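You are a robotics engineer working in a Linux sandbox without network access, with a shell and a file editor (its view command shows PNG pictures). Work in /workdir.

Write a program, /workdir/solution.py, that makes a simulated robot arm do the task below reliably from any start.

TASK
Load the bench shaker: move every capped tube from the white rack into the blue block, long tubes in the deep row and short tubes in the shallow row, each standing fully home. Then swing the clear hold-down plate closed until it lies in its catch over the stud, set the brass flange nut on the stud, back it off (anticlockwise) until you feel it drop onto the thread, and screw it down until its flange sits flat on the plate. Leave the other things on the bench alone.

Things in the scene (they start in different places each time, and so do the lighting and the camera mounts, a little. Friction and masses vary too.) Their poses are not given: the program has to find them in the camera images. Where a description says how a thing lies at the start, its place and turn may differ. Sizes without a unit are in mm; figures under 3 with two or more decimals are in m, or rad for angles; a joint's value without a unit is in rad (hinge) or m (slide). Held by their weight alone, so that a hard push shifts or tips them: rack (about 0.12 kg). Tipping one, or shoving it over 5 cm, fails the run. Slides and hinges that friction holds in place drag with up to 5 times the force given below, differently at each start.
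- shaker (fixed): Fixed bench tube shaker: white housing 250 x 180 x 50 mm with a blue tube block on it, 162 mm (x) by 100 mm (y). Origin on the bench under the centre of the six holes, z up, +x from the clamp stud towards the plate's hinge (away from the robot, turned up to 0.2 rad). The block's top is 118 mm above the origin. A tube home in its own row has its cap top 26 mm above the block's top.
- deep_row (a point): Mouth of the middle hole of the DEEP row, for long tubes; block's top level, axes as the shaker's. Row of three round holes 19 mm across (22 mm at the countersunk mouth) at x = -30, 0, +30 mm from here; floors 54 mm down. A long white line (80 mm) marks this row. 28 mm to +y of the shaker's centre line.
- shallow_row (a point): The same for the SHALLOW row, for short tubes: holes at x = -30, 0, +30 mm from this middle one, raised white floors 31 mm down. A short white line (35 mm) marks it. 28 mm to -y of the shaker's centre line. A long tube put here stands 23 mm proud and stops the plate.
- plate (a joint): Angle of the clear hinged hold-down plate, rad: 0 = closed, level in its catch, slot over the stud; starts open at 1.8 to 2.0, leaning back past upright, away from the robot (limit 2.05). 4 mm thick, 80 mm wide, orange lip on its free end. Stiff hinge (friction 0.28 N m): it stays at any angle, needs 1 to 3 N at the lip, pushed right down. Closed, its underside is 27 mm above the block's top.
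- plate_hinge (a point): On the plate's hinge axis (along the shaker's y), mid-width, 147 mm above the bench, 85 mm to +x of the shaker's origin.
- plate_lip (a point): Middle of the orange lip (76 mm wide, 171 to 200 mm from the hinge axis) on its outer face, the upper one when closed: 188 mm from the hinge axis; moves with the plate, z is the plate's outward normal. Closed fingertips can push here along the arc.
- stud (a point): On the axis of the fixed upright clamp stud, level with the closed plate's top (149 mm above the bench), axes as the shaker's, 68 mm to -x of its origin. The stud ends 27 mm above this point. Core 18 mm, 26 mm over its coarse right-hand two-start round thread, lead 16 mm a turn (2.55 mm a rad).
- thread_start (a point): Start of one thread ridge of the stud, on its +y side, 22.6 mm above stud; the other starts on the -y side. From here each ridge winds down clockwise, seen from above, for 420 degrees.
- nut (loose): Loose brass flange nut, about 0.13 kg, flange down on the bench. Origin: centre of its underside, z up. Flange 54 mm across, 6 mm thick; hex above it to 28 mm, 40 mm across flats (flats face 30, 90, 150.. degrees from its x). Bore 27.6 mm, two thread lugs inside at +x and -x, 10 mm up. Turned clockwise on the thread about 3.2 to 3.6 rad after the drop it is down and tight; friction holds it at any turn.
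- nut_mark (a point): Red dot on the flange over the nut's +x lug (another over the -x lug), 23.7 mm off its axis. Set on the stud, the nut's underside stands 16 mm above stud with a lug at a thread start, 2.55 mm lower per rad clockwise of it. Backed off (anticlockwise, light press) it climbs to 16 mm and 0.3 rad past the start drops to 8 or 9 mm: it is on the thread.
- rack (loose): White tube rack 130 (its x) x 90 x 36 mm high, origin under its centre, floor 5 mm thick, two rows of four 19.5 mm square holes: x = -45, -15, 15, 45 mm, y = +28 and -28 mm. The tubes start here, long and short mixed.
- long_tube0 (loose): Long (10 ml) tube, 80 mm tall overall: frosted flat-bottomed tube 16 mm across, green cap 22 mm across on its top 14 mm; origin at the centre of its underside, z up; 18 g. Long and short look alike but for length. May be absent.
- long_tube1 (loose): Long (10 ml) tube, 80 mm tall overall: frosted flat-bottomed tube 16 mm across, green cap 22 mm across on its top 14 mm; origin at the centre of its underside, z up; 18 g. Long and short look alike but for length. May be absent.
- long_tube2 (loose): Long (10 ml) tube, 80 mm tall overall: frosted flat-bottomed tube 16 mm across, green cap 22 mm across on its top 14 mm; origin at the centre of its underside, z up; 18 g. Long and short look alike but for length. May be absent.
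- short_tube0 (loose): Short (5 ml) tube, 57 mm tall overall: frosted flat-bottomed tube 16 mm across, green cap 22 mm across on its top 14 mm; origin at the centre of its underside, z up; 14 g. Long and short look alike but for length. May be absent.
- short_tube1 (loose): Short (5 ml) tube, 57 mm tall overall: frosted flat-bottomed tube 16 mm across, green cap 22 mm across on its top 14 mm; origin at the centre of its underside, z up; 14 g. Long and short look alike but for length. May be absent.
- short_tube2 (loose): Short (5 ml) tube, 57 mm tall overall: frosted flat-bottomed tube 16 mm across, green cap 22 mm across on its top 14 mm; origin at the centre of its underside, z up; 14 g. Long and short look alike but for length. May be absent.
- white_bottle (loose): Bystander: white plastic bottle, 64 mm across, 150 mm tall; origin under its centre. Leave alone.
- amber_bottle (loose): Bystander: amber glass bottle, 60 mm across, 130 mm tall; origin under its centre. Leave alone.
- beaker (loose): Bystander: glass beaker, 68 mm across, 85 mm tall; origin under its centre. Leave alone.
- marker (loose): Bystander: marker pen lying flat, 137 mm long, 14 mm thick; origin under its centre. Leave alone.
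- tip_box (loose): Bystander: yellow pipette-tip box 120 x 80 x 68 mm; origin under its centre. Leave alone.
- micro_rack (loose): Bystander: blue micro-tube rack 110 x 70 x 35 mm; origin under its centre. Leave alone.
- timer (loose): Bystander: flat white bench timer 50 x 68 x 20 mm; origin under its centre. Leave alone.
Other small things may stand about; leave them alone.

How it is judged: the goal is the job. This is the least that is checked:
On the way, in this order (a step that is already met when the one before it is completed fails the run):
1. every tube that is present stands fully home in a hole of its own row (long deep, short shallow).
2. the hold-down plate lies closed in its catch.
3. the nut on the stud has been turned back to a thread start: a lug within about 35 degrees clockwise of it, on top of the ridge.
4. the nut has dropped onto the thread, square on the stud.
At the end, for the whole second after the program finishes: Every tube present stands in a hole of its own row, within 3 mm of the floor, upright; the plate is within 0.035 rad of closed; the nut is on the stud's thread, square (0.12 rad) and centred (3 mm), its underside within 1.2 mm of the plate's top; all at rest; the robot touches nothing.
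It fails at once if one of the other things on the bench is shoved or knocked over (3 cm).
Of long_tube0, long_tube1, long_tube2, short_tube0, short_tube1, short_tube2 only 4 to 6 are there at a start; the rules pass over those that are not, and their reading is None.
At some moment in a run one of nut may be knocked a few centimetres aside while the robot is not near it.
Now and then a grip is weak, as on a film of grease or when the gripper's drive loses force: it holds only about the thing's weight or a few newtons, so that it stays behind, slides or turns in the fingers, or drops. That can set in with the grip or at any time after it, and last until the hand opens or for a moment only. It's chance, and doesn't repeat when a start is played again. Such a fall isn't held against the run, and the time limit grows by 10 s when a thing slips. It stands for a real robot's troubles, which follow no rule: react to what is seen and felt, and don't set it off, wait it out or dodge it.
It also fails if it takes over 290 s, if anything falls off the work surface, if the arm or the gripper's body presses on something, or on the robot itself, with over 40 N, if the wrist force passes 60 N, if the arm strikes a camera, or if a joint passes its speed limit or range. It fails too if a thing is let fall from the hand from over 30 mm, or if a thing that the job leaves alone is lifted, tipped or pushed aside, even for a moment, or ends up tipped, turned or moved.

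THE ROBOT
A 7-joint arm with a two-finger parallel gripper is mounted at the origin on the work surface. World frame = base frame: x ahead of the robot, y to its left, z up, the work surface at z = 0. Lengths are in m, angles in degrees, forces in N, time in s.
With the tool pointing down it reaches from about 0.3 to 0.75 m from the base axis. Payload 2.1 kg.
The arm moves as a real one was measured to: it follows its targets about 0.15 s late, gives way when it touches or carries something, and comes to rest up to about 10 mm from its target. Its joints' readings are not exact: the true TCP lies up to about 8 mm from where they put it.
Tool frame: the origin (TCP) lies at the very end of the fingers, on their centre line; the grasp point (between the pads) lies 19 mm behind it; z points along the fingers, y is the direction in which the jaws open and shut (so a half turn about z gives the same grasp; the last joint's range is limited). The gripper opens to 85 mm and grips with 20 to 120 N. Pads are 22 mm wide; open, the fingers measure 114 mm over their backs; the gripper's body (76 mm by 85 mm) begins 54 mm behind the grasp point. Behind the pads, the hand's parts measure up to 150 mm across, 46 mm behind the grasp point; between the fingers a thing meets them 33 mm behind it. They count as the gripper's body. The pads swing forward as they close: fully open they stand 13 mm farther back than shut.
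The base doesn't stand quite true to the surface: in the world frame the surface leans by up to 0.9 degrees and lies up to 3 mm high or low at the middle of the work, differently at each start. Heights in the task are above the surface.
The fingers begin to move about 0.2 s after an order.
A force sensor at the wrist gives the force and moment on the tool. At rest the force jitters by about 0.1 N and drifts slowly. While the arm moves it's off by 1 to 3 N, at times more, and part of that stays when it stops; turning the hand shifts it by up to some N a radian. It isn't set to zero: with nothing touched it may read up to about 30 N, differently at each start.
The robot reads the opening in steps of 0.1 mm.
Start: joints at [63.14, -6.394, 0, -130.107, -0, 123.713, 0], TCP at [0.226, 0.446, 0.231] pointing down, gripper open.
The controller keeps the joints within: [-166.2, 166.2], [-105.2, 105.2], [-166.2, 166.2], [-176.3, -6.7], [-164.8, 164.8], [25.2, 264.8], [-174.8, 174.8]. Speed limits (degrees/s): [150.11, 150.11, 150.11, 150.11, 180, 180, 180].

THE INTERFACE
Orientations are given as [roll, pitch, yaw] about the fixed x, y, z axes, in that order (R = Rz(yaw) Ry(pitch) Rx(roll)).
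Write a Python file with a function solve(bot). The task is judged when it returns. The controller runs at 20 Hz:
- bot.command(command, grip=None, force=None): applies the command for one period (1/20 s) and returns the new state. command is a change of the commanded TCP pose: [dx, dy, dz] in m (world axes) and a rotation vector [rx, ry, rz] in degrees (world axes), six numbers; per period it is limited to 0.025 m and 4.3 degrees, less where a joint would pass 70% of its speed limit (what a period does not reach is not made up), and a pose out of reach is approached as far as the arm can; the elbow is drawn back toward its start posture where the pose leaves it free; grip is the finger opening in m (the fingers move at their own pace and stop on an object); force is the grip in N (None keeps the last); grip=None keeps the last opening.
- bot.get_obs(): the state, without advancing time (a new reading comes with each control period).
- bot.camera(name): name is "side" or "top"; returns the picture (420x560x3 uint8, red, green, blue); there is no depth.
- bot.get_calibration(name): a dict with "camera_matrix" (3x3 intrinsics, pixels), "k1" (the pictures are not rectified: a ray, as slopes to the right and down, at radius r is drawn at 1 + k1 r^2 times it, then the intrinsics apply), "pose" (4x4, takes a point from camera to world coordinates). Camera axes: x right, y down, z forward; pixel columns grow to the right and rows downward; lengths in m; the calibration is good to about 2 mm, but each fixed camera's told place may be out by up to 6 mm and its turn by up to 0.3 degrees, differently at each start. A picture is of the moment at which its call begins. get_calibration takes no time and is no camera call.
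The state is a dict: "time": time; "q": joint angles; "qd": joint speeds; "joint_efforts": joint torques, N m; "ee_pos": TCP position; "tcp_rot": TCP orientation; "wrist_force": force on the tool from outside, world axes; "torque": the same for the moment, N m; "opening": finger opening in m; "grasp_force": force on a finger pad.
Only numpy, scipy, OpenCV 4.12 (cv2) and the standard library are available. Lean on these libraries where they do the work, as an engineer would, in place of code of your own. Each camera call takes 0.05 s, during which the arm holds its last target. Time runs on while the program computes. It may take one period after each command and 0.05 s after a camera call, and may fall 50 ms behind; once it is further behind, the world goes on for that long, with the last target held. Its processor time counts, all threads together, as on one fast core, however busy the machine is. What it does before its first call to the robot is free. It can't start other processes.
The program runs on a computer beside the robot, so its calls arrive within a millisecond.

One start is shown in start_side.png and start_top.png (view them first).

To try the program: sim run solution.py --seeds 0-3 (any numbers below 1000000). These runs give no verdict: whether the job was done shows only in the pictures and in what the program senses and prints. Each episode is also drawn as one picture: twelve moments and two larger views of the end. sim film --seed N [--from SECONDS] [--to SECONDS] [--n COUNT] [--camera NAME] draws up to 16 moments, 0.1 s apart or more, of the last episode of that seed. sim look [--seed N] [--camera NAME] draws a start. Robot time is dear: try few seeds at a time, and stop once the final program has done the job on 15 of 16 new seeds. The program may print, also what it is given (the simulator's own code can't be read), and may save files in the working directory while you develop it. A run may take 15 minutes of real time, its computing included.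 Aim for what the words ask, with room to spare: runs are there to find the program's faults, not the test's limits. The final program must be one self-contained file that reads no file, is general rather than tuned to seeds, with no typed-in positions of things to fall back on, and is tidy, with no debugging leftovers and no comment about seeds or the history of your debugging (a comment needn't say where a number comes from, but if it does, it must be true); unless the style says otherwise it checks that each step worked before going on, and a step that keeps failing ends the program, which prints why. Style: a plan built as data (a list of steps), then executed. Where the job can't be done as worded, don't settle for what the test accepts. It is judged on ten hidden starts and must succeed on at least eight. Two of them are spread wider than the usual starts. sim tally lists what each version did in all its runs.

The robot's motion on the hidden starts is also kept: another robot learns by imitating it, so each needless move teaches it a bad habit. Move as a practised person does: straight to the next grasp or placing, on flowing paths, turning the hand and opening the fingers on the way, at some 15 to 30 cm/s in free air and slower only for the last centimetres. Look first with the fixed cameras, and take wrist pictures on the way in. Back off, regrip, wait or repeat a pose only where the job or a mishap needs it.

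View /workdir/start_side.png

View /workdir/start_top.png

```bash
cd /workdir; ls -la; sim --help; sim run --help; sim look --help; sim film --help; nproc; python3 -V; python3 -c "import scipy,cv2,numpy;print(scipy.__version__,numpy.__version__)"; pip list 2>/dev/null
```

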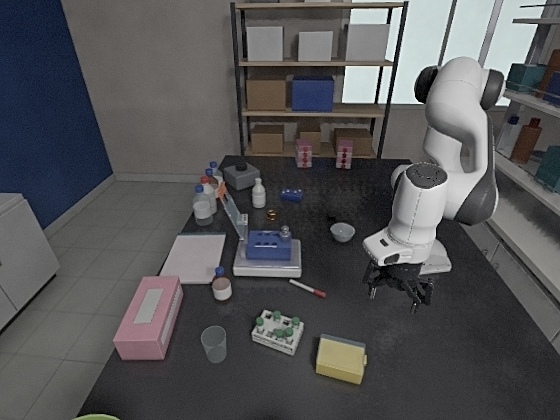

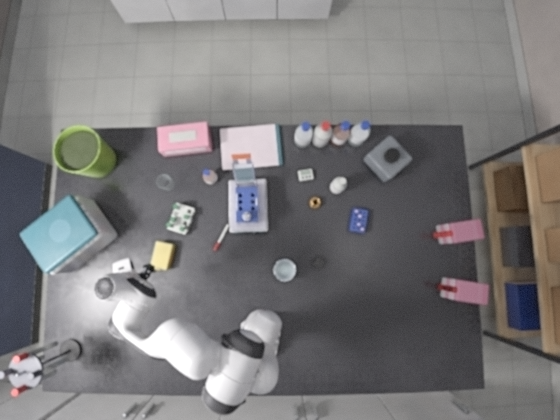

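```text
total 644
drwxr-xr-x  3 agent agent   4096 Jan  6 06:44 .
drwxr-xr-x 23 root  root    4096 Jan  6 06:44 ..
drwxr-xr-x  2 agent agent   4096 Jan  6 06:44 pics
-rw-r--r--  1 agent agent 347180 Jan  1  1970 start_side.png
-rw-r--r--  1 agent agent 294982 Jan  1  1970 start_top.png
usage: sim [-h] {run,look,film,tally} ...

positional arguments:
  {run,look,film,tally}

options:
  -h, --help            show this help message and exit
usage: sim run [-h] [--seeds SEEDS] [--film] program

positional arguments:
  program

options:
  -h, --help     show this help message and exit
  --seeds SEEDS
  --film
usage: sim look [-h] [--seed SEED] [--camera CAMERA]

options:
  -h, --help       show this help message and exit
  --seed SEED
  --camera CAMERA
usage: sim film [-h] [--seed SEED] [--from START] [--to STOP] [--n N]
                [--camera CAMERA]

options:
  -h, --help       show this help message and exit
  --seed SEED
  --from START
  --to STOP
  --n N
  --camera CAMERA
4
Python 3.13.15
1.16.1 2.3.5
```

```bash
cd /workdir; mkdir -p d; cat > probe0.py <<'E'
import numpy as np, cv2, pickle, os, time
def solve(bot):
    np.set_printoptions(precision=4,suppress=True)
    o=bot.get_obs(); print(o)
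    D={'obs':o}
    for n in ('side','top'):
        c=bot.get_calibration(n); print(n,c); D[n+'_cal']=c
        D[n]=[bot.camera(n) for i in range(6)]
    k=0
    while os.path.exists(f'd/start{k}.pkl'): k+=1
    pickle.dump(D,open(f'd/start{k}.pkl','wb'))
    print(k, [a for a in dir(bot) if a[0]!='_'])
E
time sim run probe0.py --seeds 0-1; ls d pics; sim look --seed 2; sim tally
```

```text
seed 0: ran (1.9 s)
  peaks (forces smoothed over 0.04 s; joint_speed as a share of its limit): {'wrist_N': 0.03, 'joint_speed': 0.0}
  printed:
    {'time': 0.0, 'q': array([  63.1386,   -6.4338,    0.0027, -130.1559,   -0.    ,  123.703 ,
              0.0026]), 'qd': array([-0.092 , -0.0563, -0.0819, -0.0145,  0.0469,  0.1397,  0.0214]), 'joint_efforts': array([ -0.1272, -26.9165,  -0.2085,  22.8513,   0.6558,   2.4071,
            -0.0118]), 'ee_pos': array([0.2257, 0.4458, 0.2313]), 'tcp_rot': array([179.9997,   0.0191,  63.1386]), 'wrist_force': array([  3.7639,   7.3184, -12.2638]), 'torque': array([ 0.1696, -0.2241, -0.0837]), 'grasp_force': 0.0, 'opening': 0.085386}
    side {'camera_matrix': array([[297.3977,   0.    , 274.0545],
           [  0.    , 297.3977, 206.3165],
           [  0.    ,   0.    ,   1.    ]]), 'k1': -0.031153109038074514, 'pose': array([[-0.9951, -0.0657,  0.0733,  0.4534],
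           [-0.0969,  0.526 , -0.845 ,  0.9103],
           [ 0.017 , -0.848 , -0.5298,  0.8066],
           [ 0.    ,  0.    ,  0.    ,  1.    ]])}
    top {'camera_matrix': array([[317.9467,   0.    , 273.4982],
           [  0.    , 317.9467, 205.5947],
           [  0.    ,   0.    ,   1.    ]]), 'k1': -0.05592721138967282, 'pose': array([[-0.0073, -0.9882,  0.1528,  0.3305],
           [-0.9999,  0.0083,  0.0059, -0.0672],
           [-0.0071, -0.1528, -0.9882,  1.5291],
           [ 0.    ,  0.    ,  0.    ,  1.    ]])}
    1 ['PlanningError', 'camera', 'command', 'get_calibration', 'get_obs']
seed 1: ran (1.9 s)
  peaks (forces smoothed over 0.04 s; joint_speed as a share of its limit): {'wrist_N': 0.04, 'joint_speed': 0.0}
  printed:
    {'time': 0.0, 'q': array([  63.1403,   -6.4318,    0.0003, -130.1571,    0.0005,  123.7072,
             -0.0007]), 'qd': array([-0.0838,  0.0073,  0.0992,  0.0848,  0.0576,  0.0888,  0.0424]), 'joint_efforts': array([ -0.3127, -26.5441,  -0.4084,  22.9941,   0.6761,   2.4427,
            -0.0126]), 'ee_pos': array([0.2258, 0.4458, 0.2312]), 'tcp_rot': array([-179.9996,    0.0181,   63.141 ]), 'wrist_force': array([ 1.1131, -6.9168, -3.1608]), 'torque': array([-0.072 ,  0.021 , -0.0888]), 'grasp_force': 0.0, 'opening': 0.085386}
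    side {'camera_matrix': array([[297.3977,   0.    , 274.0545],
           [  0.    , 297.3977, 206.3165],
           [  0.    ,   0.    ,   1.    ]]), 'k1': -0.031153109038074514, 'pose': array([[-0.9975, -0.0321,  0.0629,  0.4628],
           [-0.0704,  0.5289, -0.8457,  0.932 ],
           [-0.0061, -0.848 , -0.5299,  0.8103],
           [ 0.    ,  0.    ,  0.    ,  1.    ]])}
    top {'camera_matrix': array([[317.9467,   0.    , 273.4982],
           [  0.    , 317.9467, 205.5947],
           [  0.    ,   0.    ,   1.    ]]), 'k1': -0.05592721138967282, 'pose': array([[-0.02  , -0.9888,  0.148 ,  0.3318],
           [-0.9998,  0.0203,  0.0005, -0.0426],
           [-0.0035, -0.148 , -0.989 ,  1.55  ],
           [ 0.    ,  0.    ,  0.    ,  1.    ]])}
    0 ['PlanningError', 'camera', 'command', 'get_calibration', 'get_obs']
2 run
d:
start0.pkl
start1.pkl

pics:
picture: /workdir/pics/look_1.png
version 1, probe0.py: 2 runs, on seeds 0-1; peak wrist force 0 N, highest fall 0 mm, largest shift of a thing to be left alone 0 mm
The program as it stands hasn't run.

real	0m9.906s
user	0m0.039s
sys	0m0.004s
```

```bash
cd /workdir; cat > v.py <<'E'
import pickle,cv2,numpy as np
def up(im,x0,y0,w,h,s): return cv2.resize(im[y0:y0+h,x0:x0+w],None,fx=s,fy=s,interpolation=cv2.INTER_CUBIC)
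def save(n,im): cv2.imwrite(n,im[...,::-1])
E
python3 -c "
from v import *
for k in (0,1):
    D=pickle.load(open(f'd/start{k}.pkl','rb'))
    for n in ('side','top'):
        a=np.array(D[n]).astype(float); print(n,a.std(0).mean())
    s=np.mean(D['side'],0).astype('u1'); t=np.mean(D['top'],0).astype('u1')
    save(f'd/a{k}.png',np.hstack([up(s,170,150,210,240,4),up(t,140,100,240,240,4)]))
"
```

View /workdir/d/a0.png

View /workdir/d/a1.png

View /workdir/pics/look_1.png

```text
side 1.576893227842184
top 1.4666402013108342
side 1.615609724060611
top 1.43087579828042
```

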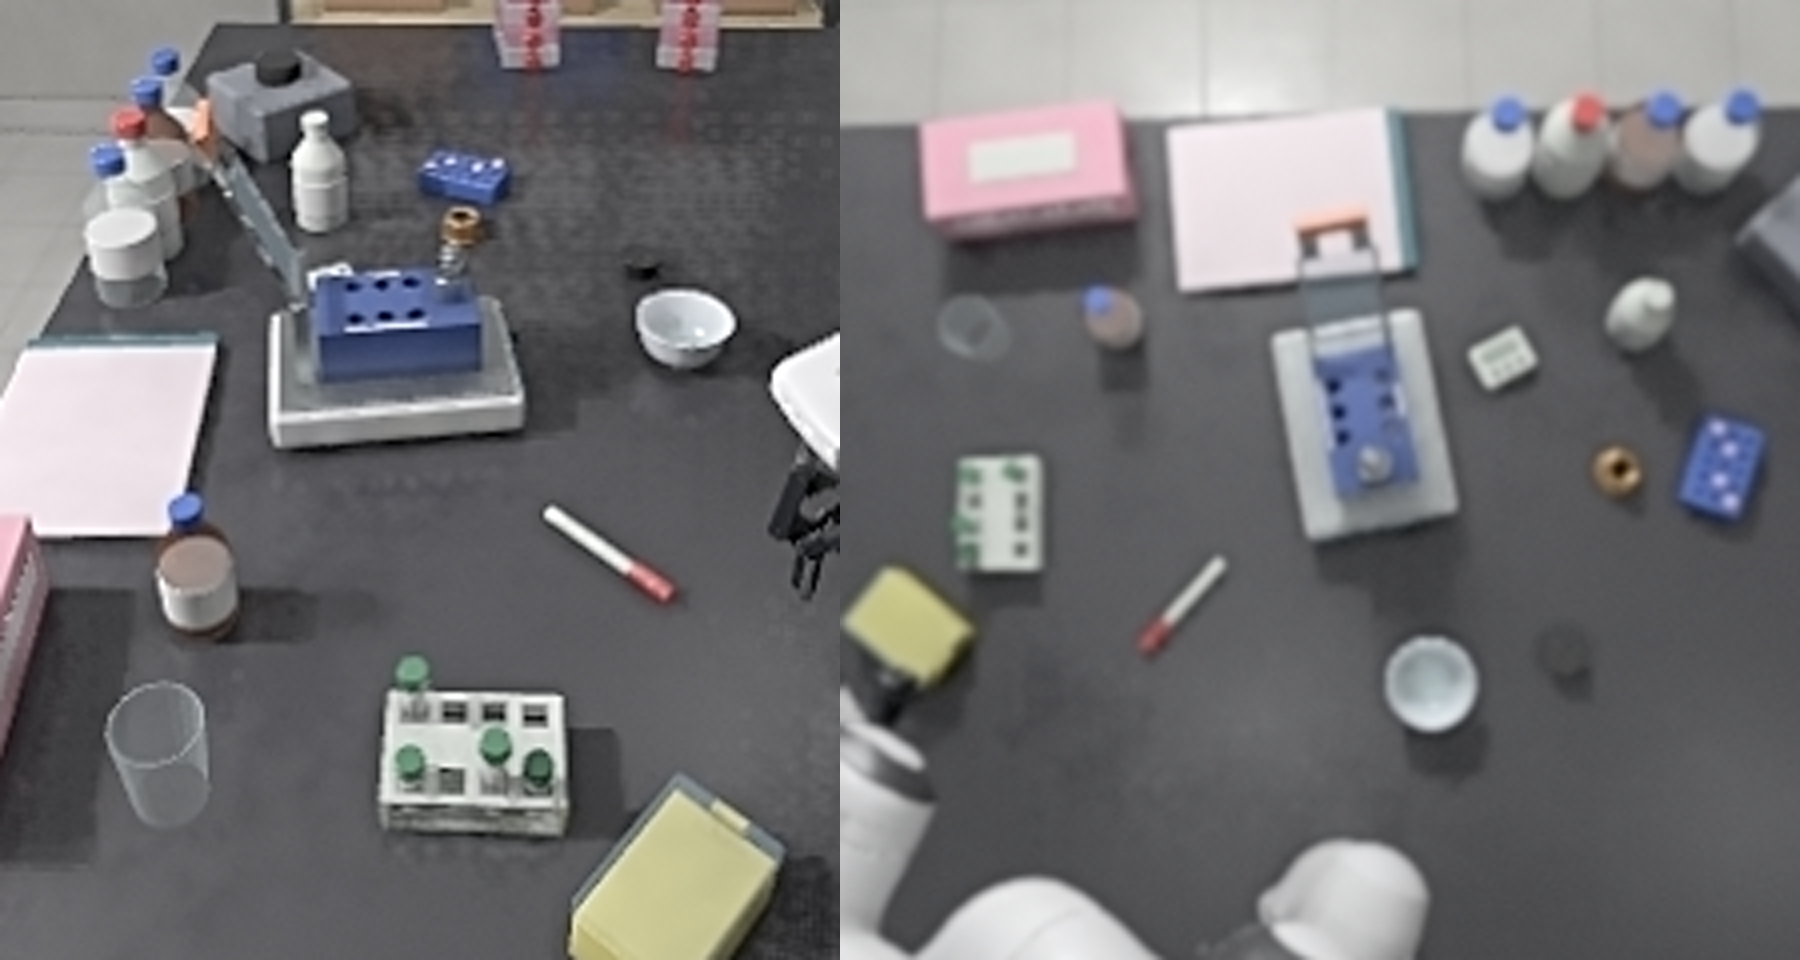

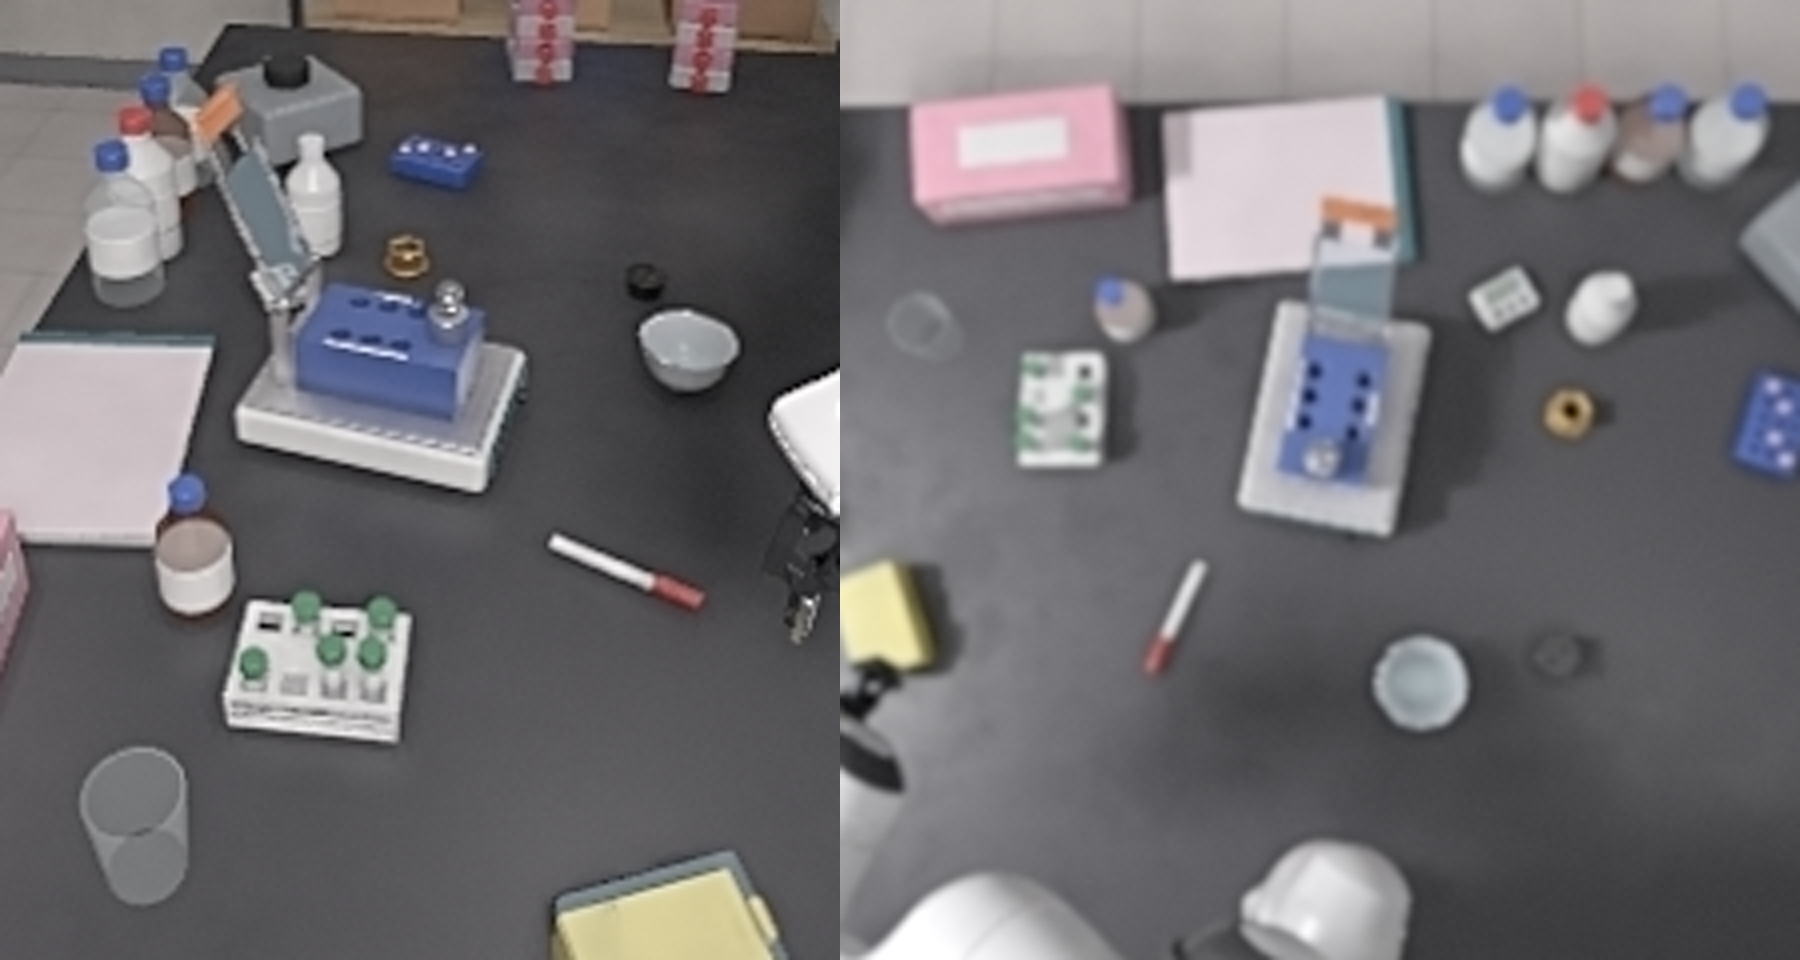

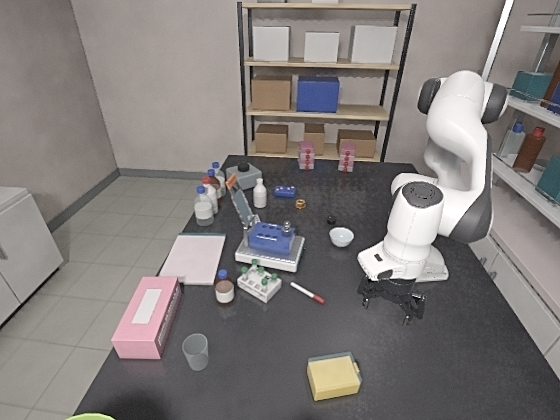

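```bash
cd /workdir; sed -i 's/; print(o)//; s/ print(n,c);//; s/range(6)/range(4)/' probe0.py; rm d/start*; for s in 0 1 2 3 4 5 6 7 8 9 10 11; do sim run probe0.py --seeds $s | tail -2 | head -1; done; python3 -c "
from v import *
S=[];T=[]
for k in range(12):
    D=pickle.load(open(f'd/start{k}.pkl','rb'))
    s=np.mean(D['side'],0).astype('u1'); t=np.mean(D['top'],0).astype('u1')
    S.append(up(s,170,160,230,240,2));T.append(up(t,140,120,230,180,2))
save('d/a0.png',np.vstack([np.hstack(S[i:i+4]) for i in (0,4,8)]))
save('d/a1.png',np.vstack([np.hstack(T[i:i+4]) for i in (0,4,8)]))
"
```

View /workdir/d/a0.png

View /workdir/d/a1.png

```text
    0 ['PlanningError', 'camera', 'command', 'get_calibration', 'get_obs']
    1 ['PlanningError', 'camera', 'command', 'get_calibration', 'get_obs']
    2 ['PlanningError', 'camera', 'command', 'get_calibration', 'get_obs']
    3 ['PlanningError', 'camera', 'command', 'get_calibration', 'get_obs']
    4 ['PlanningError', 'camera', 'command', 'get_calibration', 'get_obs']
    5 ['PlanningError', 'camera', 'command', 'get_calibration', 'get_obs']
    6 ['PlanningError', 'camera', 'command', 'get_calibration', 'get_obs']
    7 ['PlanningError', 'camera', 'command', 'get_calibration', 'get_obs']
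    8 ['PlanningError', 'camera', 'command', 'get_calibration', 'get_obs']
    9 ['PlanningError', 'camera', 'command', 'get_calibration', 'get_obs']
    10 ['PlanningError', 'camera', 'command', 'get_calibration', 'get_obs']
    11 ['PlanningError', 'camera', 'command', 'get_calibration', 'get_obs']
```

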